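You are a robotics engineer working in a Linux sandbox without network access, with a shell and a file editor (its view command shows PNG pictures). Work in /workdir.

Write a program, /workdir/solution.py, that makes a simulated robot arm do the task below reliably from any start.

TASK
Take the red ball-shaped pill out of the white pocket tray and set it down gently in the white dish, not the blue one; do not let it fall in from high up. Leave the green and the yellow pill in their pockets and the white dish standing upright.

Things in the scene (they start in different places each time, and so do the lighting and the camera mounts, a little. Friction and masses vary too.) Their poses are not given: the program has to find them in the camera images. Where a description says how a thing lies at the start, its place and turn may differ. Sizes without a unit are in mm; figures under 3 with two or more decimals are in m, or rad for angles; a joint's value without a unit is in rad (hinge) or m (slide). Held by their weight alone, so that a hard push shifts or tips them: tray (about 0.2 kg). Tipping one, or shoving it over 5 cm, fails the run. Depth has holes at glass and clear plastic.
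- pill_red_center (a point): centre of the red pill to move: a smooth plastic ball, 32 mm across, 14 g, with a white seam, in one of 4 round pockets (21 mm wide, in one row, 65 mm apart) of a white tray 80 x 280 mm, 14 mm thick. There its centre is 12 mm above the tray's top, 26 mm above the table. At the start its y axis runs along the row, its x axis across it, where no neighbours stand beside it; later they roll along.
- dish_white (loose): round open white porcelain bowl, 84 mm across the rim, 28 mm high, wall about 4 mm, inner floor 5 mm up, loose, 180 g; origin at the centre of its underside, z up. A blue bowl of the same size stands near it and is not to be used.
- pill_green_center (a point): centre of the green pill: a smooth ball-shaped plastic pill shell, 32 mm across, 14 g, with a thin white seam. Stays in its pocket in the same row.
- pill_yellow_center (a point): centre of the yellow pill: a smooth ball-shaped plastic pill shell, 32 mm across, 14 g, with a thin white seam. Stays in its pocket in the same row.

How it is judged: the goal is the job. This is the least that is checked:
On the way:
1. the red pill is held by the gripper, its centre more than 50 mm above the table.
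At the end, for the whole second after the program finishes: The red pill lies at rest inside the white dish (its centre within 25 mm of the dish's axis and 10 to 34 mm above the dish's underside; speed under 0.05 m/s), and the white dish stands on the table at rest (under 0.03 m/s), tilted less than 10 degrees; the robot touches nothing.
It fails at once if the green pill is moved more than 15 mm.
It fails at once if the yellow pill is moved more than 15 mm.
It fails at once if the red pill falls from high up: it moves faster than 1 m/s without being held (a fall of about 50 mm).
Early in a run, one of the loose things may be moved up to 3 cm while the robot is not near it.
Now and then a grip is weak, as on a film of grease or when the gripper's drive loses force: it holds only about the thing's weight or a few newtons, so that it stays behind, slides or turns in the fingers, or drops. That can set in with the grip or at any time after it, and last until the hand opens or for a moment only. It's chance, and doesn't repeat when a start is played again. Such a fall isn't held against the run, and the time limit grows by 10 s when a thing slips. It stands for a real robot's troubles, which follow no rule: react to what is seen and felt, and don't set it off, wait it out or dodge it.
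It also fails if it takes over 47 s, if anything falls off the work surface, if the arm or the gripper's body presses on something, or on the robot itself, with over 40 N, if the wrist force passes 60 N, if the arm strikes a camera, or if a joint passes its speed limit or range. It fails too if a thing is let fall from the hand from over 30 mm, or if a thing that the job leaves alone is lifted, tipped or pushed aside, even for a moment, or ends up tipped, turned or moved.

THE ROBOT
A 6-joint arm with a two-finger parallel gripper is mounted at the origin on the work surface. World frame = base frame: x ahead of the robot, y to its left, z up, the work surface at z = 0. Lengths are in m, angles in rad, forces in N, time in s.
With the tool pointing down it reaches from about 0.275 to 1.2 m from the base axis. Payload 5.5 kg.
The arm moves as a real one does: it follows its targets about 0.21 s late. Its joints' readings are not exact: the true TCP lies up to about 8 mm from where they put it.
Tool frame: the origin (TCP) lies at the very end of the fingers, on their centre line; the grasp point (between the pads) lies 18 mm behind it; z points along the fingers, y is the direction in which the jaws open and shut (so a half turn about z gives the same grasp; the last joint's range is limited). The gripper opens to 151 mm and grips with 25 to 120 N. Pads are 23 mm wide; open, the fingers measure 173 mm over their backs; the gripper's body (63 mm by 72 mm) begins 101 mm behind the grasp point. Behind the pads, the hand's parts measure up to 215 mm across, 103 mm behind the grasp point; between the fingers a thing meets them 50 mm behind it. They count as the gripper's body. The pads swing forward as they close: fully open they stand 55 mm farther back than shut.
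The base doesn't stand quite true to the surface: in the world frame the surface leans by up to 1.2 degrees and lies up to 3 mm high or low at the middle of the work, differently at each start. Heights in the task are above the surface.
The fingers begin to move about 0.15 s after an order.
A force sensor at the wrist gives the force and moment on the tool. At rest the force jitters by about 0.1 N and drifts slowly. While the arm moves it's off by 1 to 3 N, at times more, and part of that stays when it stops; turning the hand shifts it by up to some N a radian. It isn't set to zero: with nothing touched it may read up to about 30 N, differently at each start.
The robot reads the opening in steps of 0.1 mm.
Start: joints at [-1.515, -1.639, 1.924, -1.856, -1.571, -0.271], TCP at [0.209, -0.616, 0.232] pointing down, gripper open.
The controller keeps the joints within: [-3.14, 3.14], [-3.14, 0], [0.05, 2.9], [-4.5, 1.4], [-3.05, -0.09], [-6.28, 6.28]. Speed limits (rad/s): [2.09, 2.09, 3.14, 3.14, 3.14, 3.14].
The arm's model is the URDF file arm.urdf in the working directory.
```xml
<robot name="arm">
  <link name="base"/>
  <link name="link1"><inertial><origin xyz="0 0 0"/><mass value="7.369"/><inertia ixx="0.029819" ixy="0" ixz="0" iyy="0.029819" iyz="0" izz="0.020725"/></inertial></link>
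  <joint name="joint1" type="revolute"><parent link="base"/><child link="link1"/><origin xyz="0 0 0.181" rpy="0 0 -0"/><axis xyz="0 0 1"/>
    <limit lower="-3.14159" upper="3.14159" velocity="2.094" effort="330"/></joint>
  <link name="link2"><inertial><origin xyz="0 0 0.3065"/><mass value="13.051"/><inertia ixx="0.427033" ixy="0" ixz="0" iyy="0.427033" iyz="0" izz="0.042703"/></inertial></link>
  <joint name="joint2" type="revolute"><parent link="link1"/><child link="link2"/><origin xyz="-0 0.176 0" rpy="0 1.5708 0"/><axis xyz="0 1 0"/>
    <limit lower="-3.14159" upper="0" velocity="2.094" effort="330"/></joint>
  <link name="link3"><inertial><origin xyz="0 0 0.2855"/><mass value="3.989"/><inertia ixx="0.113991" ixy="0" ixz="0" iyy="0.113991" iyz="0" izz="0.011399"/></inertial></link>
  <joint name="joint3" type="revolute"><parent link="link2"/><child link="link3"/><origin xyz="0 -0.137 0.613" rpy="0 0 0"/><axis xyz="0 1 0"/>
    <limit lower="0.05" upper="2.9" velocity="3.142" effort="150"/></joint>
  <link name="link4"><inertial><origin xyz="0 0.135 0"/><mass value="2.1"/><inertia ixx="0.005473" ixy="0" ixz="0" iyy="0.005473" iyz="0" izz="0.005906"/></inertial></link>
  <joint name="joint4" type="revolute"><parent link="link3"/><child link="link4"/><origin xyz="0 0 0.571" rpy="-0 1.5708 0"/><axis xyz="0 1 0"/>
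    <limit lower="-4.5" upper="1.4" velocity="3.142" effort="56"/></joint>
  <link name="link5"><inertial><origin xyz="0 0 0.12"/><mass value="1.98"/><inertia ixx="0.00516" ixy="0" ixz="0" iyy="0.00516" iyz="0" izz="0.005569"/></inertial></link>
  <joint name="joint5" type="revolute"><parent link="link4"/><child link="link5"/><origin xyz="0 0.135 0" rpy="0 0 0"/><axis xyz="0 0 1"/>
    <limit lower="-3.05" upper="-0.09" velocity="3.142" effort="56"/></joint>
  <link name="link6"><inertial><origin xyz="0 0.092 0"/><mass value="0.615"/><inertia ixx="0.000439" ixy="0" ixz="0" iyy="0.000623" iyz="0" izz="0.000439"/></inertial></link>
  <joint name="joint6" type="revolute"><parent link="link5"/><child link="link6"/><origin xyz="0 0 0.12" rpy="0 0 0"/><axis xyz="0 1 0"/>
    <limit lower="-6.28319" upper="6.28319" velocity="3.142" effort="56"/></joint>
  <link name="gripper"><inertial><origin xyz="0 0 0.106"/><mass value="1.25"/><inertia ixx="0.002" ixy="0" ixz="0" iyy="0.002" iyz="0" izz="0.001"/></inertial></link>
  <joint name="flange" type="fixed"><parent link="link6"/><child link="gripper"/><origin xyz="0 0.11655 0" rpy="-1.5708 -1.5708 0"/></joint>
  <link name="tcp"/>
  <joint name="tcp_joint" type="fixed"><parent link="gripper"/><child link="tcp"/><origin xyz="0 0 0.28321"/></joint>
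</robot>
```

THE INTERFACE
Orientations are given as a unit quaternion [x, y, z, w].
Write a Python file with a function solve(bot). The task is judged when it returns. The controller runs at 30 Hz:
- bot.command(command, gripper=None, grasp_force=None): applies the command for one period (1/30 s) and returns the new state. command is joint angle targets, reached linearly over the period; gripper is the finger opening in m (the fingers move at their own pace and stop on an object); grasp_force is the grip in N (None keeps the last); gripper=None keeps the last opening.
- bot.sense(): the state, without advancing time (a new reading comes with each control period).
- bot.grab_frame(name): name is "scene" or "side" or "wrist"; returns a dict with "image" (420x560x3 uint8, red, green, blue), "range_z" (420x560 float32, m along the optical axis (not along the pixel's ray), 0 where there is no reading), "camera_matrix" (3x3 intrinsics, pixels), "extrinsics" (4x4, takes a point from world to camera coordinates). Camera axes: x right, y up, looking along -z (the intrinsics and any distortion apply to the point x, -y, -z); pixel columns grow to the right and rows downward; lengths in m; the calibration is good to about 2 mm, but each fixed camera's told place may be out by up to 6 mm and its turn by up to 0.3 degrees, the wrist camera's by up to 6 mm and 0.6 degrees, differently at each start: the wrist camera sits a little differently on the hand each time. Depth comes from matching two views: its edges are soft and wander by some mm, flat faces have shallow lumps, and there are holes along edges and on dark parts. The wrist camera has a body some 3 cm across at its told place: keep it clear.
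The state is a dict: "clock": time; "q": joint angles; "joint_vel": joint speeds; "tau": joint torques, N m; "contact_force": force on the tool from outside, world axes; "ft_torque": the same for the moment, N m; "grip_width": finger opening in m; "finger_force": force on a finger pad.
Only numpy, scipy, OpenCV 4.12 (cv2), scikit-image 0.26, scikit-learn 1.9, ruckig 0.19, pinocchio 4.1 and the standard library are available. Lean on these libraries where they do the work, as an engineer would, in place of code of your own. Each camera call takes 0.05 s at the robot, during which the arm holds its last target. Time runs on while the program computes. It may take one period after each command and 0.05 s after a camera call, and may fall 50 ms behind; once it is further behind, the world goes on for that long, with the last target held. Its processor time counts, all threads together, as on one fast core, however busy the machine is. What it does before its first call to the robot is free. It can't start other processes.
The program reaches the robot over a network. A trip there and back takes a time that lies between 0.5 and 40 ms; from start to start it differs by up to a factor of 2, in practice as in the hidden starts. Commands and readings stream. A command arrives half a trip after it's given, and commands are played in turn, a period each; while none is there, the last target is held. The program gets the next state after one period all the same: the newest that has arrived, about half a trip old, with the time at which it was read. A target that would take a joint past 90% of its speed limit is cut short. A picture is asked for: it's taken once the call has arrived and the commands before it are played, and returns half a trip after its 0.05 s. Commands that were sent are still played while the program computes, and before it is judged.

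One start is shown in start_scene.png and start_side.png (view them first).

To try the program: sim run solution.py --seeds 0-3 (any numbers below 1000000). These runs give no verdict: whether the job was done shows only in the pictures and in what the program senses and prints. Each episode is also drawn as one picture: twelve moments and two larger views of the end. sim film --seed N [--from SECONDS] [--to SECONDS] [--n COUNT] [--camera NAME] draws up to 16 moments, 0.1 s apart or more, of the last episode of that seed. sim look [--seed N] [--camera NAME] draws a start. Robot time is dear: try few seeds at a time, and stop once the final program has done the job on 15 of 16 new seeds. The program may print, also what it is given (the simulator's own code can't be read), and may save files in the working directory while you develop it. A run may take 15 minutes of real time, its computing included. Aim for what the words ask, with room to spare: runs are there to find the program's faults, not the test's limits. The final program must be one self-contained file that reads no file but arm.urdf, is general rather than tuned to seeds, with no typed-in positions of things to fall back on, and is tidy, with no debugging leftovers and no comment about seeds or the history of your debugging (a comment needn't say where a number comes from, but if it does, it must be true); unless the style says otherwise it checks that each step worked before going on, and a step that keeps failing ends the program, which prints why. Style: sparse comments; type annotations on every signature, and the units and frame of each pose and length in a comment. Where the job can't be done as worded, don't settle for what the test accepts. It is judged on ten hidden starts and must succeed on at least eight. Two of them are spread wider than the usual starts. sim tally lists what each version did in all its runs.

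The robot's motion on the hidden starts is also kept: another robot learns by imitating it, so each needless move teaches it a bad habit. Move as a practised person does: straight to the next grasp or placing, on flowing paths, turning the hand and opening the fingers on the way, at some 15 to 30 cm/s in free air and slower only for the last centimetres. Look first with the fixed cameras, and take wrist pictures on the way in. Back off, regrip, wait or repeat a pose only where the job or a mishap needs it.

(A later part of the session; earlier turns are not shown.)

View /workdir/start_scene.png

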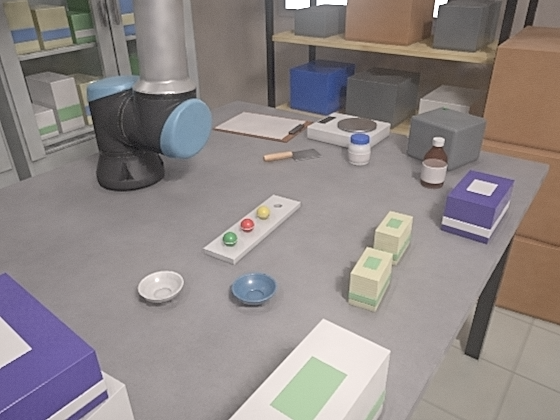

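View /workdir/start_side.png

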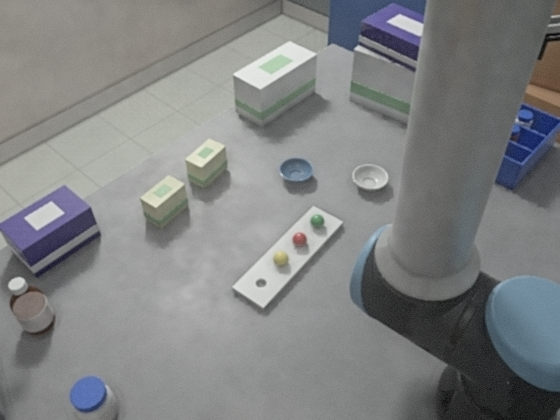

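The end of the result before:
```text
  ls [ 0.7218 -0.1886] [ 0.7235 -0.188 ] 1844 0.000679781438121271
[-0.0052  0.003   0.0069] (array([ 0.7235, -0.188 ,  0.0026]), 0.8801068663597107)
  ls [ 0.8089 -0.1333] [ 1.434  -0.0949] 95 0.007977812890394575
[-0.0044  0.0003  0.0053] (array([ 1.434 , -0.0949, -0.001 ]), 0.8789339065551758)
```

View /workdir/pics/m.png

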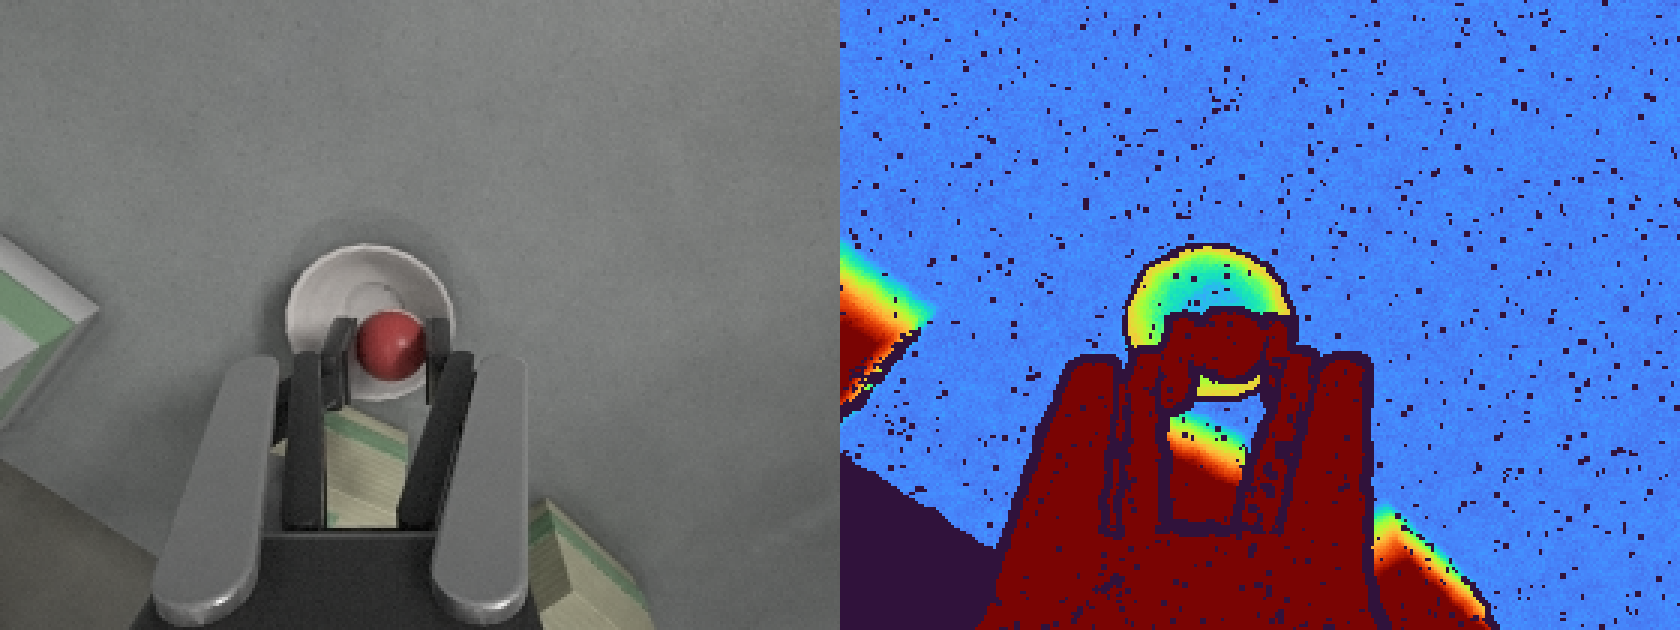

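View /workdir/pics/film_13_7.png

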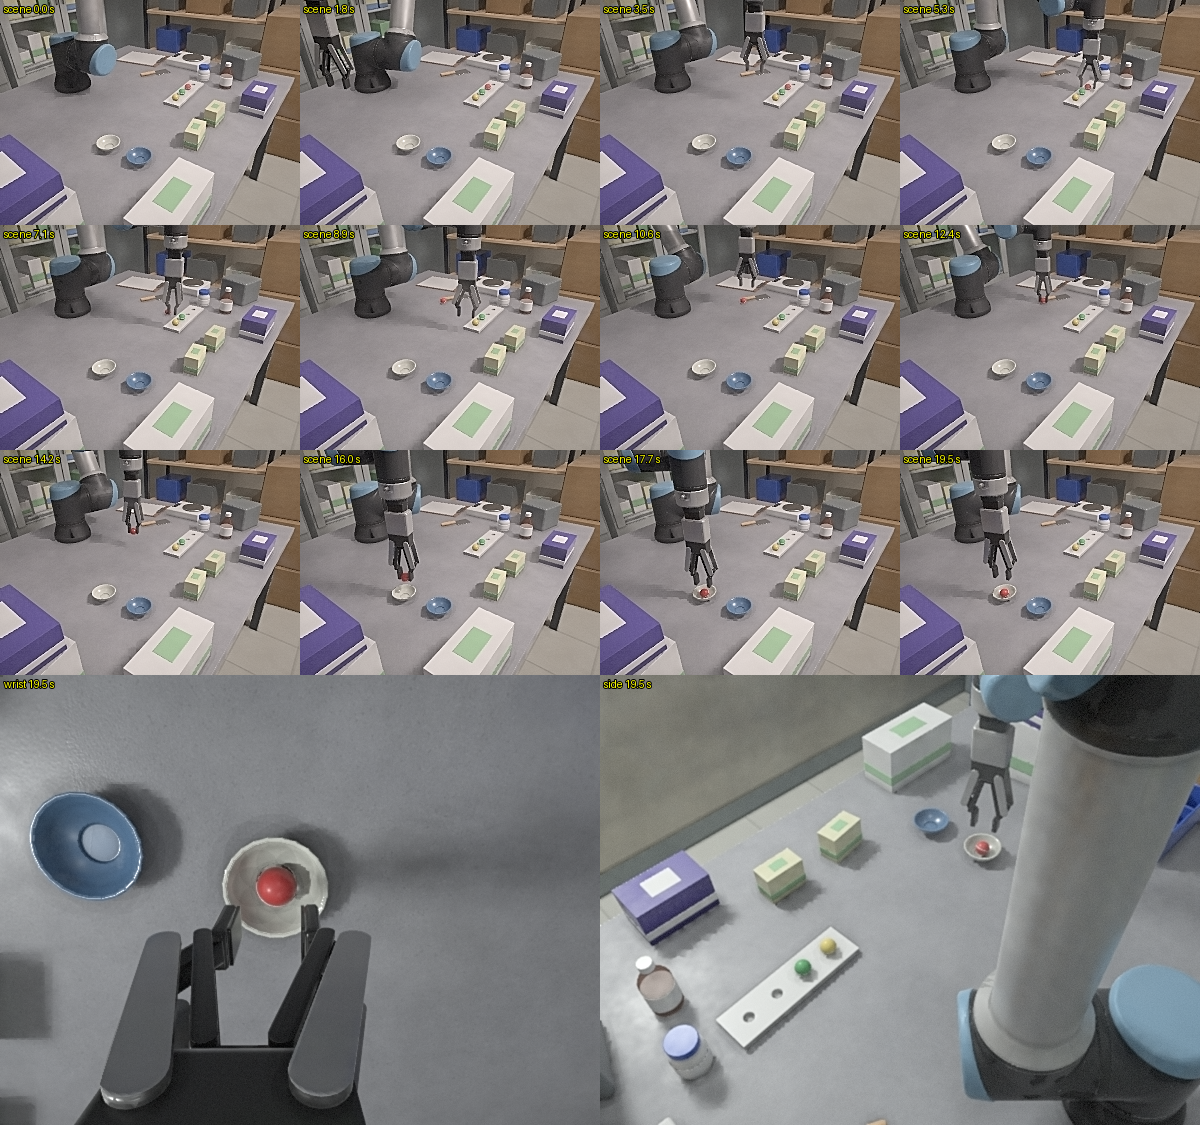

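```bash
cd /workdir; cat > solution.py <<'E'
"""Move the red pill from its pocket in the tray to the white dish.

Units are m, rad, s and N. Points are in the world (base) frame unless a comment says otherwise.
A height is measured from the table. A hand pose is (x, y, z, yaw): the TCP in the world frame,
with the tool pointing down and yaw the heading of its x axis.
"""
from collections.abc import Callable
from dataclasses import dataclass
from typing import Any

import cv2
import numpy as np
import pinocchio as pin
import ruckig
from scipy.ndimage import map_coordinates
from scipy.optimize import least_squares
from scipy.spatial.transform import Rotation

Array = np.ndarray

PERIOD = 1 / 30  # s
PICTURE_PAUSE = 0.07  # s that the arm holds its target for a picture
FIXED_CAMERAS = ("side", "scene")
REACH = (0.28, 1.15)  # m from the base axis

PILL_RADIUS = 0.016  # m
DISH_FLOOR, DISH_RIM = 0.005, 0.028  # m, heights
# Section of a dish's inside, m: distance from its axis, and height of the surface there
DISH_RADII = (0.0, 0.014, 0.019, 0.025, 0.031, 0.034, 0.038)
DISH_HEIGHTS = (0.005, 0.005, 0.009, 0.012, 0.0167, 0.0205, 0.027)
SEARCH_RADIUS = 0.06  # m around the place where a thing was last seen

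PAD_HALF_WIDTH = 0.0115  # m along tool x
TIP_THICKNESS = 0.0097  # m along tool y
TIP_OVERHANG = 0.002  # m by which a fingertip reaches past the outline that the wrist camera sees
FINGER_LINK = 0.080  # m, radius of the arc that a pad swings on
# Opening, and depth of the fingertips below the pill's centre, m. The first grasp that has room is
# used; all are shallow so that the fingertips fit in the dish.
GRASPS = ((0.054, 0.006), (0.045, 0.006), (0.039, 0.004))
SHUT_OPENING, RELEASE_OPENING = 0.020, 0.038  # m
GRIP_FORCE = 30.0  # N
RELEASE_GAP = 0.0015  # m under the pill when the fingers open
TIP_HEIGHT_IN_DISH = 0.0165  # m, least height at which the fingertips clear the dish's wall

SPEED, CARRY_SPEED, FINAL_SPEED, CREEP_SPEED = 0.28, 0.22, 0.07, 0.006  # m/s
ACCELERATION, JERK = 0.7, 6.0  # m/s^2, m/s^3
TURN_RADIUS = 0.2  # m of travel that a turn of 1 rad counts as
FINAL_DESCENT = 0.038  # m, the slow and straight end of a reach
CONTACT_FORCE = 5.0  # N
ATTEMPTS = 5


class Mishap(Exception):
    """A step went wrong in a way that another attempt may mend."""


class Failure(Exception):
    """The job can't be carried on."""


def swing(opening: float) -> float:
    """How far the fingertips stand behind the TCP (m) at an opening (m)."""
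    return FINGER_LINK - float(np.sqrt(FINGER_LINK**2 - (opening / 2 + 0.0005) ** 2))


def level_distance(points: Array, other: Array) -> Array:
    """Distance in x and y alone, m."""
    return np.hypot(points[..., 0] - other[0], points[..., 1] - other[1])


def in_reach(points: Array) -> Array:
    """Whether points (m) lie in the ring that the hand can work in."""
    radius = level_distance(points, np.zeros(2))
    return (radius > REACH[0]) & (radius < REACH[1])


def transform(pose: Array, points: Array) -> Array:
    """Apply a 4x4 pose to points (m)."""
    return points @ pose[:3, :3].T + pose[:3, 3]


def project(intrinsics: Array, points: Array) -> Array:
    """Pixels (column, row) of points in the camera frame (m)."""
    rays = points * (1, -1, -1)
    return (rays @ intrinsics.T)[:, :2] / rays[:, 2:]


class View:
    """A picture, the points of every second row and column, and the table's plane through them."""

    def __init__(self, frame: dict[str, Array], correction: Array) -> None:
        """`correction` is the camera's true pose in its told frame (4x4, m)."""
        self.image = frame["image"]
        self.depth = frame["range_z"]  # m along the optical axis
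        self.intrinsics = frame["camera_matrix"]
        self.pose = np.linalg.inv(frame["extrinsics"]) @ correction  # camera to world, m
        self.eye = self.pose[:3, 3]  # m
        red, green, blue = cv2.split(self.image.astype(np.float32))
        self.red = (red > 1.6 * green) & (red > 1.5 * blue) & (green - blue < 0.1 * red) & (red > 35)
        step = cv2.morphologyEx(self.depth, cv2.MORPH_GRADIENT, np.ones((3, 3), np.uint8))
        solid = (self.depth > 0) & (step < 0.018 * self.depth + 0.004)  # no smeared edges
        rows, cols = np.nonzero(solid[::2, ::2])
        self.pixels = (2 * rows, 2 * cols)
        self.points = self.unproject(*self.pixels)  # m
        self.plane = self.fit_table()  # z = plane . (x, y, 1), m
        self.heights = self.height(self.points)  # m

    def rays(self, rows: Array, cols: Array) -> Array:
        """World directions of pixels, scaled to 1 m along the optical axis."""
        to_world = self.pose[:3, :3] @ np.diag((1, -1, -1)) @ np.linalg.inv(self.intrinsics)
        return np.column_stack((cols, rows, np.ones(len(rows)))) @ to_world.T

    def unproject(self, rows: Array, cols: Array) -> Array:
        """The points (m) that pixels show."""
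        return self.eye + self.rays(rows, cols) * self.depth[rows, cols, None]

    def fit_table(self) -> Array:
        points = self.points[::11]
        points = points[(np.abs(points[:, 2]) < 0.035) & in_reach(points)]
        if len(points) < 100:
            raise Failure("a camera does not see the table")
        basis = np.column_stack((points[:, :2], np.ones(len(points))))
        plane = np.array((0.0, 0.0, np.median(points[:, 2])))
        for _ in range(6):
            error = np.abs(basis @ plane - points[:, 2])
            level = error < 2.5 * np.median(error)
            plane = np.linalg.lstsq(basis[level], points[level, 2], rcond=None)[0]
        return plane

    def height(self, points: Array) -> Array:
        """Heights of points above the table, m."""
        return points[..., 2] - points[..., :2] @ self.plane[:2] - self.plane[2]

    def obstacles(self, lowest: float, tool: Array, opening: float) -> Array:
        """(x, y, height) in m of all that stands higher than `lowest` (m), less the robot, whose
        tool has this pose in the world frame (4x4, m) and this opening (m)."""
        keep = (self.heights > lowest) & (self.heights < 0.3) & in_reach(self.points)
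        points, heights = self.points[keep], self.heights[keep]
        x, y, z = transform(np.linalg.inv(tool), points).T
        hand = (np.abs(x) < 0.04) & (np.abs(y) < opening / 2 + 0.045) & (z < 0.02)
        return np.column_stack((points[:, :2], heights))[~hand]


def fingertip_outline(side: int, opening: float) -> tuple[Array, Array, Array]:
    """Points on one fingertip's outline as the wrist camera sees it (tool frame, m), with the
    edge's direction and the outward direction at each."""
    half, thick = PAD_HALF_WIDTH, TIP_THICKNESS
    edges = (
        ((half, 0.0045, 0), (half, 0.0085, 0), (1, 0, 0)),
        ((-0.009, 0, 0), (0.009, 0, 0), (0, -1, 0)),
        ((half, thick, -0.004), (half, thick, -0.022), (0, 1, 0)),
        ((-half, 0, -0.002), (-half, 0, -0.010), (0, -1, 0)),
    )
    count, mirror = 8, np.array((1, side, 1))
    points = np.vstack([np.linspace(a, b, count) for a, b, _ in edges])
    along = np.repeat([np.subtract(b, a) for a, b, _ in edges], count, axis=0)
    outward = np.repeat([direction for _, _, direction in edges], count, axis=0)
    points += (0, opening / 2, -swing(opening) - TIP_OVERHANG)
    return points * mirror, along * mirror, outward * mirror


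def calibrate_wrist(frame: dict[str, Array], tool: Array, opening: float) -> Array:
    """The wrist camera's true pose in its told frame (4x4, m), from the open fingertips' outline.

    `tool` is the tool's pose in the world frame (4x4, m) when the picture was taken.
    """
    intrinsics, to_camera = frame["camera_matrix"], frame["extrinsics"] @ tool
    grey = cv2.GaussianBlur(frame["image"].mean(axis=2, dtype=np.float32), (0, 0), 0.7)
    slope = np.dstack(np.gradient(np.log(grey + 10))[::-1])
    shifts = np.mgrid[-26:27, -26:27].reshape(2, -1).T  # pixels
    steps = np.linspace(-2.5, 2.5, 51)  # pixels
    model, seen, normals = [], [], []
    for side in (1, -1):
        points, along, outward = fingertip_outline(side, opening)
        pixels, ahead, outside = (
            project(intrinsics, transform(to_camera, points + 1e-3 * offset))
            for offset in (0, along, outward)
        )
        normal = (ahead - pixels)[:, ::-1] * (-1, 1)
        normal *= np.sum((outside - pixels) * normal, axis=1, keepdims=True)
        normal /= np.linalg.norm(normal, axis=1, keepdims=True)
        trials = np.rint(pixels).astype(int) + shifts[:, None]
        contrast = np.sum(slope[trials[..., 1], trials[..., 0]] * normal, axis=2)
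        pixels = pixels + shifts[np.clip(contrast, -0.1, 0.1).sum(axis=1).argmax()]
        lines = pixels[:, None] + steps[:, None] * normal[:, None]
        profiles = map_coordinates(grey, (lines[..., 1], lines[..., 0]))
        model.append(transform(to_camera, points))
        seen.append(pixels + steps[np.gradient(profiles, axis=1).argmax(axis=1), None] * normal)
        normals.append(normal)
    model, seen, normals = np.vstack(model), np.vstack(seen), np.vstack(normals)

    def residuals(error: Array) -> Array:
        moved = Rotation.from_rotvec(error[3:]).apply(model) + error[:3]
        misfit = np.sum((project(intrinsics, moved) - seen) * normals, axis=1)
        # The fingertips show only the roll well, so the other two turns are kept small.
        return np.concatenate((misfit, error[3:] * (400, 400, 50)))

    fit = least_squares(residuals, np.zeros(6), loss="soft_l1", f_scale=0.4, x_scale=1e-3)
    if np.median(np.abs(fit.fun)) > 1.0 or np.linalg.norm(fit.x[:3]) > 0.018:
        raise Failure("the wrist camera does not show the fingertips where they should be")
    turn = Rotation.from_rotvec(fit.x[3:]).as_matrix()
    return pin.SE3(turn, fit.x[:3]).inverse().homogeneous


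def fit_pill(view: View, outline: Array, surface: Array, guess: Array) -> tuple[Array, float]:
    """Centre (m) of the ball with this outline (pixels) and these surface points (m), and the
    share of the outline that agrees with it."""
    rays = view.rays(outline[:, 1], outline[:, 0])
    rays /= np.linalg.norm(rays, axis=1, keepdims=True)
    pixel = np.linalg.norm(guess - view.eye) / view.intrinsics[0, 0]  # m

    def residuals(centre: Array) -> Array:
        rim = np.linalg.norm(np.cross(rays, centre - view.eye), axis=1) + pixel
        return np.concatenate((rim, np.linalg.norm(surface - centre, axis=1))) - PILL_RADIUS

    bounds = (guess - PILL_RADIUS, guess + PILL_RADIUS)
    fit = least_squares(residuals, guess, bounds=bounds, loss="cauchy", f_scale=pixel, max_nfev=20)
    return fit.x, float(np.mean(np.abs(fit.fun[: len(rays)]) < 2 * pixel))


def find_pill(view: View, near: Array | None = None, within: float = SEARCH_RADIUS) -> Array | None:
    """Centre of the red pill (m): no farther than `within` (m) from `near` (m), or else anywhere
    low on the table."""
    mask = cv2.morphologyEx(view.red.astype(np.uint8), cv2.MORPH_CLOSE, np.ones((5, 5), np.uint8))
    best, best_score = None, 0.2
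    for contour in cv2.findContours(mask, cv2.RETR_EXTERNAL, cv2.CHAIN_APPROX_NONE)[0]:
        left, top, width, tall = cv2.boundingRect(contour)
        box = np.s_[top : top + tall, left : left + width]
        inset = cv2.distanceTransform(np.pad(mask[box], 1), cv2.DIST_L2, 3)[1:-1, 1:-1]
        rows, cols = np.nonzero((inset > 0.4 * inset.max()) & (view.depth[box] > 0))
        if len(rows) < 10:
            continue
        surface = view.unproject(rows + top, cols + left)[:: 1 + len(rows) // 80]
        sight = np.median(surface, axis=0) - view.eye
        distance = np.linalg.norm(sight)
        guess = view.eye + sight * (1 + 0.85 * PILL_RADIUS / distance)
        fill = mask[box].sum() / (np.pi * (view.intrinsics[0, 0] * PILL_RADIUS / distance) ** 2)
        if near is None:
            placed = -0.005 < view.height(guess) < 0.05
        else:
            placed = np.linalg.norm(guess - near) < within
        if not placed or not 0.25 < fill < 1.6:
            continue
        centre, agreement = fit_pill(view, contour[:, 0], surface, guess)
        score = agreement * min(fill, 1.0)
        if score > best_score:
            best, best_score = centre, score
    return best


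def match_dish(
    places: Array, heights: Array, areas: Array, colours: Array
) -> tuple[Array, Array]:
    """Grid of (x, y) in m, and how well a white dish there matches the samples (0 to 1).

    Each sample has a place on the rim's plane (m), a height (m), an area (m^2) and a colour.
    """
    cell = 0.005  # m
    corner = places.min(axis=0)
    cells = ((places - corner) / cell).astype(int)
    shape = cells.max(axis=0) + 1
    index = np.ravel_multi_index(cells.T, shape)
    radii = cell * np.hypot(*np.mgrid[-11:12, -11:12])
    window, inside = (radii < 0.057).astype(float), (radii < DISH_RADII[-1]).astype(float)
    template = np.interp(radii, (0.010, 0.036, 0.040, 0.047), (0.008, 0.023, 0.023, 0.0))

    def total(values: Array | None, kernel: Array) -> Array:
        grid = np.bincount(index, values, shape.prod()).reshape(shape).astype(np.float32)
        return cv2.filter2D(grid, -1, kernel, borderType=cv2.BORDER_CONSTANT)

    low = heights < 0.04
    count, count_inside = np.maximum(total(low, window), 1), np.maximum(total(None, inside), 1)
    mean, template_mean = total(low * heights, window) / count, total(low, template) / count
    variance = np.maximum(total(low * heights**2, window) / count - mean**2, 1e-6)
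    template_variance = np.maximum(total(low, template**2) / count - template_mean**2, 1e-6)
    covariance = total(low * heights, template) / count - mean * template_mean
    blueness = np.log((colours[:, 2] + 5.0) / (colours[:, 0] + 5.0))
    tint = total(blueness - np.median(blueness), inside) / count_inside

    white = (tint > -0.2) & (tint < 0.13)
    in_view = total(areas, inside) > 0.3 * np.pi * DISH_RADII[-1] ** 2
    dish_high = (covariance > 0.4 * template_variance) & (total(low, inside) > 0.9 * count_inside)
    correlation = covariance / np.sqrt(variance * template_variance)
    grid = corner + cell * (np.dstack(np.indices(shape)) + 0.5)
    return grid, np.where(white & in_view & dish_high, correlation, 0.0)


def find_dish(view: View, near: Array | None = None) -> tuple[Array, float] | None:
    """Centre of the white dish's underside (m), and how well it matched (0 to 1).

    With `near` (m), only the table around that point is searched.
    """
    if near is None:
        keep = in_reach(view.points) & (view.heights < 0.1)
    else:
        keep = (level_distance(view.points, near) < 2 * SEARCH_RADIUS) & (view.heights < 0.04)
    pill = cv2.dilate(view.red.astype(np.uint8), np.ones((7, 7), np.uint8))[view.pixels]
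    keep &= (view.heights > -0.015) & (pill == 0)
    if keep.sum() < 100:
        return None
    points, heights = view.points[keep, :2], view.heights[keep]
    # Where the lines of sight cross the rim's plane, a dish is a circle from any viewpoint.
    above_rim = view.height(view.eye) - DISH_RIM
    share = above_rim / (view.height(view.eye) - heights)
    crossings = view.eye[:2] + (points - view.eye[:2]) * share[:, None]
    areas = (view.depth[view.pixels][keep] * share) ** 3 * (2 / view.intrinsics[0, 0]) ** 2
    grid, match = match_dish(crossings, heights, areas / above_rim, view.image[view.pixels][keep])
    if near is not None:
        match[level_distance(grid, near) > SEARCH_RADIUS] = 0.0
    best = np.unravel_index(match.argmax(), match.shape)
    if match[best] < 0.6:
        return None
    guess = grid[best]
    bowl = level_distance(crossings, guess) < DISH_RADII[-1] - 0.003

    def residuals(axis: Array) -> Array:
        radius = level_distance(points[bowl], axis)
        return np.interp(radius, DISH_RADII, DISH_HEIGHTS) - heights[bowl]

    bounds = (guess - 0.012, guess + 0.012)
    fit = least_squares(residuals, guess, bounds=bounds, loss="soft_l1", f_scale=0.001, max_nfev=12)
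    # Depth gets coarser with distance.
    if np.median(np.abs(fit.fun)) > 0.007 * np.linalg.norm(view.eye - (*guess, 0)):
        return None
    return np.append(fit.x, view.plane @ (*fit.x, 1)), float(match[best])


def clearance(obstacles: Array, place: Array, yaw: float, opening: float) -> float:
    """Level distance (m) from the hand to the nearest obstacles, a few stray points aside.

    The obstacles and the TCP's `place` are (x, y, height) in m.
    """
    offsets = obstacles - place
    x = offsets[:, :2] @ (np.cos(yaw), np.sin(yaw))
    y = np.abs(offsets[:, :2] @ (-np.sin(yaw), np.cos(yaw)))
    half = opening / 2
    # Boxes in the tool frame, m: x range, |y| range, and the underside's distance behind the TCP
    fingers = (-PAD_HALF_WIDTH, PAD_HALF_WIDTH, half, half + TIP_THICKNESS, swing(opening))
    links = (-0.019, 0.019, 0.0, half + 0.037, 0.035)
    body = (-0.036, 0.036, 0.0, 0.05, 0.105)
    camera = (0.0, 0.125, 0.0, 0.04, 0.19)
    gaps = np.full(len(obstacles), np.inf)
    for x0, x1, y0, y1, underside in (fingers, links, body, camera):
        gap = np.hypot(x - np.clip(x, x0, x1), y - np.clip(y, y0, y1))
        gaps = np.minimum(gaps, np.where(offsets[:, 2] > underside, gap, np.inf))
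    return float(np.partition(gaps, 3)[3]) if len(gaps) > 3 else np.inf


def choose_yaw(obstacles: Array, place: Array, yaw: float, opening: float, room: float) -> float:
    """The yaw nearest to `yaw` that leaves the hand this `room` (m), or as much as can be had.

    The obstacles and the TCP's `place` are (x, y, height) in m.
    """
    nearby = obstacles[level_distance(obstacles, place) < 0.17]
    if clearance(nearby, place, yaw, opening) >= room:
        return yaw
    nearby = nearby[:: 1 + len(nearby) // 1500]
    turns = np.radians(np.arange(-90, 91, 10))
    gaps = np.array([clearance(nearby, place, yaw + turn, opening) for turn in turns])
    return yaw + float(turns[np.argmax(np.minimum(gaps / room, 1) - 0.1 * np.abs(turns))])


def passing_height(obstacles: Array, start: Array, end: Array) -> float:
    """The fingertips' height (m) at which the hand just passes over the obstacles, which are
    (x, y, height) in m, between two points (m)."""
    way, offsets = (end - start)[:2], obstacles[:, :2] - start[:2]
    share = np.clip(offsets @ way / max(way @ way, 1e-9), 0, 1)
    aside = np.linalg.norm(offsets - share[:, None] * way, axis=1)
    underside = np.select((aside < 0.045, aside < 0.08, aside < 0.14), (0.0, 0.035, 0.19), np.inf)
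    return float((obstacles[:, 2] - underside).max(initial=0.0))


@dataclass
class Stroke:
    """One smooth, straight change of the hand pose. Strokes that overlap in time add up."""

    change: Array  # (x, y, z, yaw) in the world frame, m and rad
    start: float  # s
    profile: ruckig.Trajectory  # share of the change that is done

    def at(self, time: float) -> Array:
        elapsed = min(max(time - self.start, 0.0), self.profile.duration)
        return self.change * self.profile.at_time(elapsed)[0][0]


class Arm:
    """Plays strokes on the robot and takes pictures on the way."""

    def __init__(self, bot: Any) -> None:
        self.model = pin.buildModelFromUrdf("arm.urdf")
        self.data = self.model.createData()
        self.tcp = self.model.getFrameId("tcp")
        self.bot = bot
        self.state = bot.sense()
        self.joints = np.array(self.state["q"])  # rad, as ordered
        self.opening: float = self.state["grip_width"]  # m, as ordered
        self.time = 0.0  # s along the strokes
        self.origin = self.measured()  # the hand pose that the strokes start from
        self.strokes: list[Stroke] = []
        self.watch: Callable[[], None] | None = None  # called every period

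    def tool(self, joints: Array) -> pin.SE3:
        """The tool's pose in the world frame, m."""
        pin.framesForwardKinematics(self.model, self.data, joints)
        return self.data.oMf[self.tcp].copy()

    def measured(self) -> Array:
        """The hand pose by the joints' readings."""
        tool = self.tool(np.array(self.state["q"]))
        return np.append(tool.translation, np.arctan2(tool.rotation[1, 0], tool.rotation[0, 0]))

    def target(self) -> Array:
        """The hand pose that is being ordered now."""
        return self.origin + sum(stroke.at(self.time) for stroke in self.strokes)

    def goal(self) -> Array:
        """The hand pose in which the strokes end."""
        return self.origin + sum(stroke.change for stroke in self.strokes)

    def add(self, change: Array, start: float = 0.0, speed: float = SPEED) -> float:
        """Plan a change of the hand pose from `start` (s) or now; returns when it ends (s)."""
        length = max(np.linalg.norm(change[:3]), TURN_RADIUS * abs(change[3]), 1e-5)  # m
        limits, profile = ruckig.InputParameter(1), ruckig.Trajectory(1)
        limits.current_position, limits.target_position = [0.0], [1.0]
        limits.max_velocity = [speed / length]
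        limits.max_acceleration = [ACCELERATION / length]
        limits.max_jerk = [JERK / length]
        ruckig.Ruckig(1).calculate(limits, profile)
        start = max(start, self.time)
        self.strokes.append(Stroke(change, start, profile))
        return start + profile.duration

    def add_rise(self, rise: float, start: float = 0.0, speed: float = SPEED) -> float:
        """Plan a vertical stroke (m, up)."""
        return self.add(np.array((0.0, 0.0, rise, 0.0)), start, speed)

    def solve_joints(self, pose: Array) -> Array:
        """Joint angles for a hand pose, next to the last ones."""
        cos, sin = np.cos(pose[3]), np.sin(pose[3])
        wanted = pin.SE3(np.array(((cos, sin, 0), (sin, -cos, 0), (0, 0, -1))), pose[:3])
        joints = self.joints.copy()
        for _ in range(10):
            error = pin.log6(self.tool(joints).actInv(wanted)).vector
            if np.linalg.norm(error) < 1e-6:
                return joints
            jacobian = pin.computeFrameJacobian(self.model, self.data, joints, self.tcp)
            joints += np.linalg.solve(jacobian, error)
        raise Failure("the hand's path leaves the arm's reach")

    def step(self, advance: float = PERIOD) -> None:
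        """Spend one period, in which the strokes go on by `advance` (s)."""
        self.time += advance
        self.joints = self.solve_joints(self.target())
        self.state = self.bot.command(self.joints, gripper=self.opening, grasp_force=GRIP_FORCE)
        if self.watch:
            self.watch()

    def run(self, until: float, done: Callable[[], bool] = lambda: False) -> bool:
        """Play the strokes up to a time (s), or until `done`; tells whether it was done."""
        while self.time < until and not done():
            self.step()
        return done()

    def restart_at(self, pose: Array) -> None:
        """Drop the strokes and hold a hand pose."""
        self.origin, self.strokes = pose, []

    def brake(self) -> None:
        """Slow down along the path and drop the rest of it."""
        for rate in np.linspace(0.9, 0.1, 8):
            self.step(rate * PERIOD)
        self.restart_at(self.target())

    def picture(self, camera: str) -> dict[str, Array]:
        """Take a picture. The target leads before the pause and catches up after it, so that
        the arm keeps its pace."""
        self.step(PERIOD + PICTURE_PAUSE / 2)
        frame = self.bot.grab_frame(camera)
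        self.time += PICTURE_PAUSE / 2
        return frame


class Job:
    """Picks the red pill up, wherever it lies, and sets it down in the white dish."""

    def __init__(self, bot: Any) -> None:
        self.arm = arm = Arm(bot)
        views = {camera: View(bot.grab_frame(camera), np.eye(4)) for camera in FIXED_CAMERAS}
        frame, tool = bot.grab_frame("wrist"), arm.tool(arm.joints).homogeneous
        self.correction = calibrate_wrist(frame, tool, arm.opening)
        # Takes a point from the tool frame to the wrist camera's true frame, m
        self.tool_to_camera = np.linalg.inv(self.correction) @ frame["extrinsics"] @ tool

        pills = [(pill, view) for view in views.values() if (pill := find_pill(view)) is not None]
        dishes = {camera: dish for camera, view in views.items() if (dish := find_dish(view))}
        if not pills or not dishes:
            raise Failure(f"no fixed camera shows the {'white dish' if pills else 'red pill'}")
        self.pill, self.view = pills[0]  # centre (m), and the view that gives the table's plane
        self.dish_camera = max(dishes, key=lambda camera: dishes[camera][1])
        self.dish = dishes[self.dish_camera][0]  # centre of the underside, m
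        seen = np.vstack([view.obstacles(0.025, tool, arm.opening) for view in views.values()])
        self.obstacles = seen[level_distance(seen, self.pill) > 0.035]  # (x, y, height), m
        self.tall = self.obstacles[self.obstacles[:, 2] > 0.055]
        self.cramped = False  # whether the fingertips may graze something at the goal
        self.pill_above_tcp = 0.0  # m, of its centre while it is held

    def look(self, camera: str) -> View:
        return View(self.arm.picture(camera), self.correction if camera == "wrist" else np.eye(4))

    def levelled(self, point: Array) -> Array:
        """A point (m) as (x, y, height)."""
        return np.append(point[:2], self.view.height(point))

    def obstacles_near(self, point: Array, lowest: float) -> Array:
        """(x, y, height) in m of what the newest wrist view shows around a point (m) above a
        height (m), and of the tall things that the fixed cameras saw there."""
        tool = self.view.pose @ self.tool_to_camera
        seen = self.view.obstacles(lowest, tool, self.arm.state["grip_width"])
        obstacles = np.vstack((seen, self.tall))
        return obstacles[level_distance(obstacles, point) < 0.17]

    def reach(
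        self, goal: Array, hover: float, speed: float, aim: Callable[[Array], Array | None]
    ) -> None:
        """Move the hand to the pose `goal` in one arc that comes down from `hover` (m) above it.

        `aim` takes the goal and returns a better one from the newest wrist view, or None.
        The last stretch starts only when two views agree.
        """
        arm = self.arm
        start = arm.goal()
        table = goal[2] - self.view.height(goal[:3])  # z, m
        cruise = max(goal[2] + hover, table + passing_height(self.obstacles, start, goal) + 0.03)
        risen = arm.add_rise(cruise - start[2]) if cruise > start[2] + 0.01 else arm.time
        above = arm.add(np.array((*goal[:2], cruise, goal[3])) - arm.goal(), risen - 0.35, speed)
        lowered = arm.add_rise(goal[2] + FINAL_DESCENT - cruise, max(above - 0.35, risen))

        arm.run(max(lowered - 0.68, risen))
        sighted = False
        for _ in range(8):
            self.view = self.look("wrist")
            better = aim(goal)
            if better is None:
                arm.run(arm.time + 0.12)
                continue
            change, goal = better - goal, better
            corrected = arm.add(change)
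            if sighted and np.linalg.norm(change[:3]) < 0.004 and abs(change[3]) < 0.1:
                self.descend(lowered - 0.28)
                return
            sighted = True
            arm.run(max(corrected, lowered) - 0.4)
        raise Mishap("the wrist camera gave no steady view of the goal")

    def descend(self, start: float) -> None:
        """Go down the last stretch from `start` (s) on, and stop on touching something."""
        arm, forces = self.arm, []
        creep = 0.006 if self.cramped else 0.0  # m
        end = arm.add_rise(creep - FINAL_DESCENT, start, FINAL_SPEED)
        if creep:
            end = arm.add_rise(-creep, end, CREEP_SPEED)
        goal = arm.goal()

        def touched() -> bool:
            forces.append(arm.state["contact_force"][2])
            return forces[-1] - np.median(forces) > CONTACT_FORCE

        def arrived() -> bool:
            return np.linalg.norm((arm.measured() - goal)[:3]) < 0.0015

        arm.run(start + 0.3)
        if not arm.run(end + 1.0, lambda: touched() or arrived()):
            raise Mishap("the hand did not arrive")
        if touched():
            stop = np.append(arm.measured()[:3] + (0, 0, 0.0005), goal[3])
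            arm.restart_at(stop)
            if stop[2] - goal[2] > 0.004:
                raise Mishap("the hand touched something on the way down")

    def aim_at_pill(self, goal: Array) -> Array | None:
        """The hand pose for the grasp; also sets the opening for it."""
        pill = find_pill(self.view, self.pill)
        if pill is None:
            return None
        self.pill, room = pill, 0.004  # m
        obstacles = self.obstacles_near(pill, self.view.height(pill) - 0.007)
        obstacles = obstacles[level_distance(obstacles, pill) > PILL_RADIUS + 0.005]
        for opening, depth in GRASPS:
            self.pill_above_tcp = depth + swing(2 * PILL_RADIUS)
            tcp = pill - (0, 0, self.pill_above_tcp)
            yaw = choose_yaw(obstacles, self.levelled(tcp), goal[3], opening, room)
            self.cramped = clearance(obstacles, self.levelled(tcp), yaw, opening) < 0.75 * room
            if not self.cramped:
                break
        self.arm.opening = opening
        return np.append(tcp, yaw)

    def aim_at_dish(self, goal: Array) -> Array | None:
        """The hand pose for the release, from the dish and from how the pill sits in the hand."""
        if not self.update_dish(self.view):
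            return None
        held_at = (self.view.pose @ self.tool_to_camera)[:3, 3]
        pill = find_pill(self.view, held_at, 0.025)
        if pill is not None:
            self.pill_above_tcp = pill[2] - held_at[2]
        for_pill = DISH_FLOOR + PILL_RADIUS + RELEASE_GAP - self.pill_above_tcp
        for_fingers = TIP_HEIGHT_IN_DISH - swing(2 * PILL_RADIUS)
        tcp = self.dish + (0, 0, max(for_pill, for_fingers))
        obstacles = self.obstacles_near(tcp, 0.045)
        yaw = choose_yaw(obstacles, self.levelled(tcp), goal[3], RELEASE_OPENING, 0.006)
        return np.append(tcp, yaw)

    def update_dish(self, view: View) -> bool:
        """Take the dish's place from a view; tells whether the view shows it."""
        dish = find_dish(view, self.dish)
        if dish:
            self.dish = dish[0]
        return dish is not None

    def holding(self) -> bool:
        width = self.arm.state["grip_width"]
        return self.arm.opening == SHUT_OPENING and abs(width - 2 * PILL_RADIUS) < 0.007

    def check_hold(self) -> None:
        if not self.holding():
            raise Mishap("the pill slipped out of the fingers")

    def open_fingers(self, opening: float) -> None:
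        """Open to `opening` (m), and wait until the fingers are nearly there."""
        arm = self.arm
        arm.opening = opening
        if not arm.run(arm.time + 1.5, lambda: arm.state["grip_width"] > opening - 0.003):
            raise Failure("the fingers do not open")

    def pick(self) -> None:
        arm = self.arm
        if not in_reach(self.pill):
            raise Failure("the pill lies out of reach")
        start = arm.goal()
        arm.opening, depth = GRASPS[0]
        tcp = self.pill - (0, 0, depth)  # m
        yaw = choose_yaw(self.obstacles, self.levelled(tcp), start[3], arm.opening, 0.04)
        hover = np.clip(0.4 * level_distance(tcp, start), 0.065, 0.11)  # m
        self.reach(np.append(tcp, yaw), hover, SPEED, self.aim_at_pill)

        def firm() -> bool:
            return arm.state["finger_force"] > 0.6 * GRIP_FORCE

        for _ in range(3):
            arm.opening = SHUT_OPENING
            # While the fingers close, see whether the dish has been moved.
            self.update_dish(self.look(self.dish_camera))
            arm.run(arm.time + 0.6, firm)
            closed_on_pill = self.holding()
            if closed_on_pill and firm():
                return
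            self.open_fingers(GRASPS[-1][0])
            if not closed_on_pill:
                raise Mishap("the fingers did not close on the pill")
            print(f"{arm.state['clock']:.1f} s: the grip is weak")
        raise Mishap("the grip stays weak")

    def place(self) -> None:
        arm = self.arm
        place = np.append(self.dish[:2], TIP_HEIGHT_IN_DISH)  # (x, y, height), m
        tcp = self.dish + (0, 0, TIP_HEIGHT_IN_DISH)  # m
        yaw = choose_yaw(self.tall, place, arm.goal()[3], RELEASE_OPENING, 0.025)
        self.cramped = False
        arm.watch = self.check_hold
        try:
            self.reach(np.append(tcp, yaw), 0.065, CARRY_SPEED, self.aim_at_dish)
        finally:
            arm.watch = None
        self.open_fingers(RELEASE_OPENING)

    def withdraw(self) -> None:
        """Raise the hand until the wrist camera sees what is under it."""
        rise = 0.085 - self.view.height(self.arm.goal()[:3])  # m
        if rise > 0.015:
            self.arm.run(self.arm.add_rise(rise) - 0.1)

    def find_resting_pill(self) -> Array:
        """Centre of the pill (m), once it has stopped rolling."""
        arm, misses = self.arm, 0
        last: dict[str, Array] = {}  # by camera
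        deadline = arm.time + 25.0
        while arm.time < deadline:
            for camera in ("wrist", *FIXED_CAMERAS):
                view = self.look(camera)
                pill = find_pill(view)
                if pill is not None:
                    break
            if pill is None:
                misses += 1
                if misses > 6:
                    raise Failure("no camera shows the pill")
                if misses in (2, 4):
                    arm.run(arm.add_rise(0.08))
            else:
                # Depth is noisy, so only a move across the line of sight counts.
                sight = (pill - view.eye) / np.linalg.norm(pill - view.eye)
                if camera in last and np.linalg.norm(np.cross(pill - last[camera], sight)) < 0.002:
                    self.view = view
                    return pill
                last[camera] = pill
            arm.run(arm.time + 0.2)
        raise Failure("the pill does not come to rest")

    def pill_in_dish(self) -> bool:
        self.update_dish(self.view)
        return level_distance(self.pill, self.dish) < 0.025 and self.view.height(self.pill) < 0.034

    def run(self) -> None:
        for _ in range(ATTEMPTS):
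            try:
                if not self.holding():
                    self.pick()
                self.place()
            except Mishap as mishap:
                print(f"{self.arm.state['clock']:.1f} s: {mishap}")
                self.arm.brake()
            self.withdraw()
            if self.holding():
                continue
            if self.arm.opening == SHUT_OPENING:
                self.arm.opening = GRASPS[0][0]
            self.pill = self.find_resting_pill()
            if self.pill_in_dish():
                off = 1000 * level_distance(self.pill, self.dish)  # mm
                print(f"Done: the red pill rests in the white dish, {off:.0f} mm off its axis.")
                return
        raise Failure(f"the pill is not in the dish after {ATTEMPTS} attempts")


def solve(bot: Any) -> None:
    try:
        Job(bot).run()
    except Failure as failure:
        print(f"Stopped: {failure}.")
E
cat > replay.py <<'E'
import pickle,glob,sys,time,numpy as np,cv2
import solution as S
from v4 import fk
np.set_printoptions(precision=4,suppress=True,linewidth=190)
o=S.least_squares;L=[]
def ls(f,x,**k):
    r=o(f,x,**k);L.append(np.median(abs(r.fun)));return r
S.least_squares=ls
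for fn in sorted(glob.glob(sys.argv[1])):
    log,fr=pickle.load(open(fn,'rb'))
    T=fk(fr[2]['after']['q']);C=S.calibrate_wrist(fr[2],T,.1508)
    v=S.View(fr[2],C);Q=S.transform(np.linalg.inv(T),v.points)
    link=(abs(abs(Q[:,1])-.05)<.02)&(Q[:,2]<-.12)&(Q[:,0]>.012)&(Q[:,0]<.03)
    print(fn,'cal res %.2f'%L[-1],'link x %.4f'%np.median(Q[link,0]))
    d=None
    for i,f in enumerate(fr):
        if i==2:continue
        t=time.process_time();v=S.View(f,C if f['name']=='wrist' else np.eye(4));r=S.find_dish(v,d if i>2 else None);res=L[-1]/np.linalg.norm(v.eye-r[0]) if r else 0
        p=S.find_pill(v);t=time.process_time()-t
        if r:d=r[0]
        if r or i<2:print('  ',i,f['name'],r and (r[0],round(r[1],2),round(float(res),4)),p,'%.3f'%t)
E
OMP_NUM_THREADS=1 OPENBLAS_NUM_THREADS=1 python replay.py 'data/r*'
```

```text
data/r14275_875_779.pkl cal res 0.23 link x 0.0200
   0 side (array([ 0.4897, -0.2917, -0.0078]), 0.68, 0.0014) [0.4907 0.0749 0.0194] 0.080
   1 scene (array([ 0.4857, -0.2806,  0.0025]), 0.84, 0.0021) [0.4908 0.0825 0.029 ] 0.105
   5 wrist (array([ 0.4965, -0.3084,  0.0024]), 0.9, 0.002) None 0.028
   6 wrist (array([ 0.4961, -0.3086,  0.0021]), 0.89, 0.0022) None 0.027
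   7 wrist (array([ 0.4979, -0.3084,  0.002 ]), 0.9, 0.0023) [ 0.4972 -0.3081  0.0229] 0.042
   8 wrist (array([ 0.498 , -0.3085,  0.002 ]), 0.92, 0.002) [ 0.4976 -0.308   0.0229] 0.034
   9 wrist (array([ 0.4974, -0.3089,  0.0017]), 0.84, 0.0018) [ 0.5051 -0.3138  0.0218] 0.036
data/r14276_876_58.pkl cal res 0.19 link x 0.0203
   0 side (array([ 0.5284, -0.2557, -0.0051]), 0.82, 0.0022) [0.6372 0.0841 0.0183] 0.069
   1 scene (array([ 0.5339, -0.2463, -0.0026]), 0.86, 0.0018) [0.6337 0.09   0.022 ] 0.103
   5 wrist (array([ 0.5585, -0.2637,  0.0033]), 0.91, 0.0022) None 0.026
   6 wrist (array([ 0.5585, -0.2642,  0.0031]), 0.9, 0.0022) None 0.026
   7 wrist (array([ 0.5584, -0.2637,  0.003 ]), 0.91, 0.0023) [ 0.5583 -0.2635  0.0236] 0.036
   8 wrist (array([ 0.5584, -0.2639,  0.0031]), 0.92, 0.0024) [ 0.5584 -0.2635  0.0239] 0.037
data/r14425_906_213.pkl cal res 0.23 link x 0.0206
   0 side (array([ 0.639 , -0.1339, -0.0017]), 0.8, 0.0022) [0.6196 0.0945 0.0266] 0.071
   1 scene (array([ 0.6212, -0.1282, -0.0034]), 0.93, 0.0025) [0.6087 0.0937 0.0236] 0.103
   5 wrist (array([ 0.6451, -0.1296,  0.0036]), 0.9, 0.0023) None 0.026
   6 wrist (array([ 0.6445, -0.1303,  0.0035]), 0.87, 0.0021) None 0.026
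   7 wrist (array([ 0.6447, -0.1306,  0.0031]), 0.91, 0.0025) [ 0.6447 -0.13    0.0237] 0.036
   8 wrist (array([ 0.6444, -0.1305,  0.0032]), 0.91, 0.0023) [ 0.6444 -0.1301  0.0236] 0.031
data/r14426_908_468.pkl cal res 0.21 link x 0.0205
   0 side (array([ 0.5562, -0.2306, -0.0002]), 0.71, 0.0014) [0.5836 0.1502 0.0255] 0.070
   1 scene (array([ 0.5502, -0.223 , -0.0023]), 0.78, 0.0016) [0.5825 0.1476 0.0213] 0.101
   5 wrist (array([ 0.5745, -0.2331,  0.0013]), 0.91, 0.0021) None 0.024
   6 wrist (array([ 0.5739, -0.2333,  0.0013]), 0.88, 0.0022) None 0.027
   7 wrist (array([ 0.574 , -0.2335,  0.0009]), 0.91, 0.0022) [ 0.5747 -0.2345  0.0218] 0.038
   8 wrist (array([ 0.5742, -0.2333,  0.0011]), 0.91, 0.0021) [ 0.5747 -0.2345  0.0221] 0.036
data/r14426_910_850.pkl cal res 0.28 link x 0.0205
   0 side (array([ 0.4724, -0.295 , -0.0015]), 0.79, 0.0016) [0.5691 0.0938 0.0164] 0.067
   1 scene (array([ 0.4709, -0.2894,  0.0063]), 0.88, 0.0016) [0.5645 0.0992 0.0276] 0.106
   5 wrist (array([ 0.4984, -0.3073,  0.0089]), 0.9, 0.0021) None 0.026
   6 wrist (array([ 0.4977, -0.3072,  0.0088]), 0.89, 0.002) None 0.026
   7 wrist (array([ 0.4978, -0.3075,  0.0085]), 0.89, 0.0021) [ 0.4981 -0.3072  0.0291] 0.032
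   8 wrist (array([ 0.4981, -0.3076,  0.0087]), 0.92, 0.0022) [ 0.4977 -0.3077  0.029 ] 0.031
data/r14426_918_662.pkl cal res 0.20 link x 0.0207
   0 side (array([ 0.5515, -0.2253, -0.004 ]), 0.79, 0.0021) [0.6044 0.1037 0.0238] 0.067
   1 scene (array([ 0.5518, -0.2314, -0.0027]), 0.88, 0.0019) [0.6039 0.1007 0.0251] 0.101
   5 wrist (array([ 0.5283, -0.2199,  0.0014]), 0.82, 0.0022) None 0.027
   6 wrist (array([ 0.528 , -0.2206,  0.0013]), 0.78, 0.0023) None 0.026
   7 wrist (array([ 0.5279, -0.2209,  0.0013]), 0.85, 0.0022) [ 0.5282 -0.2201  0.022 ] 0.033
   8 wrist (array([ 0.528 , -0.2211,  0.0014]), 0.84, 0.0023) [ 0.5276 -0.2202  0.0222] 0.036
data/r14499_212_191.pkl cal res 0.33 link x 0.0203
   0 side (array([ 0.6879, -0.1818,  0.0047]), 0.81, 0.0028) [0.4853 0.1604 0.0302] 0.072
   1 scene (array([ 0.6934, -0.1758, -0.001 ]), 0.86, 0.0016) [0.4839 0.1625 0.0249] 0.111
   22 wrist (array([ 0.7235, -0.188 ,  0.0026]), 0.86, 0.0021) None 0.028
   23 wrist (array([ 0.7233, -0.189 ,  0.0021]), 0.88, 0.002) None 0.024
data/r14549_907_590.pkl cal res 0.25 link x 0.0202
   0 side (array([ 0.5316, -0.2714, -0.0017]), 0.81, 0.002) [0.5421 0.2772 0.0311] 0.066
   1 scene None [0.5422 0.2791 0.0279] 0.102
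   9 side (array([ 0.5186, -0.2795, -0.0016]), 0.72, 0.0019) [0.255  0.2931 0.0193] 0.032
   11 side (array([ 0.5197, -0.2812, -0.0014]), 0.76, 0.0024) [0.2548 0.2919 0.019 ] 0.028
   14 wrist (array([ 0.5185, -0.2817, -0.0013]), 0.89, 0.0023) None 0.027
   15 wrist (array([ 0.5179, -0.2811, -0.0014]), 0.92, 0.0024) None 0.027
   16 wrist (array([ 0.5193, -0.2798, -0.0013]), 0.92, 0.0021) [ 0.5183 -0.2808  0.0198] 0.035
   17 wrist (array([ 0.5196, -0.2797, -0.0013]), 0.93, 0.0023) [ 0.5185 -0.2808  0.0197] 0.036
data/r14594_320_479.pkl cal res 0.30 link x 0.0203
   0 side (array([ 0.5759, -0.2523, -0.0004]), 0.84, 0.0018) [0.5739 0.2458 0.0191] 0.071
   1 scene (array([ 0.5852, -0.2378, -0.007 ]), 0.84, 0.0017) [0.5812 0.2564 0.0158] 0.103
   15 wrist (array([ 0.5969, -0.2404,  0.0028]), 0.88, 0.0023) None 0.026
   16 wrist (array([ 0.5968, -0.2404,  0.0027]), 0.92, 0.0022) None 0.026
   17 wrist (array([ 0.5968, -0.2402,  0.0024]), 0.92, 0.0022) [ 0.5963 -0.2398  0.0233] 0.032
   18 wrist (array([ 0.5966, -0.2405,  0.0025]), 0.91, 0.0022) [ 0.596  -0.2398  0.0234] 0.030
```

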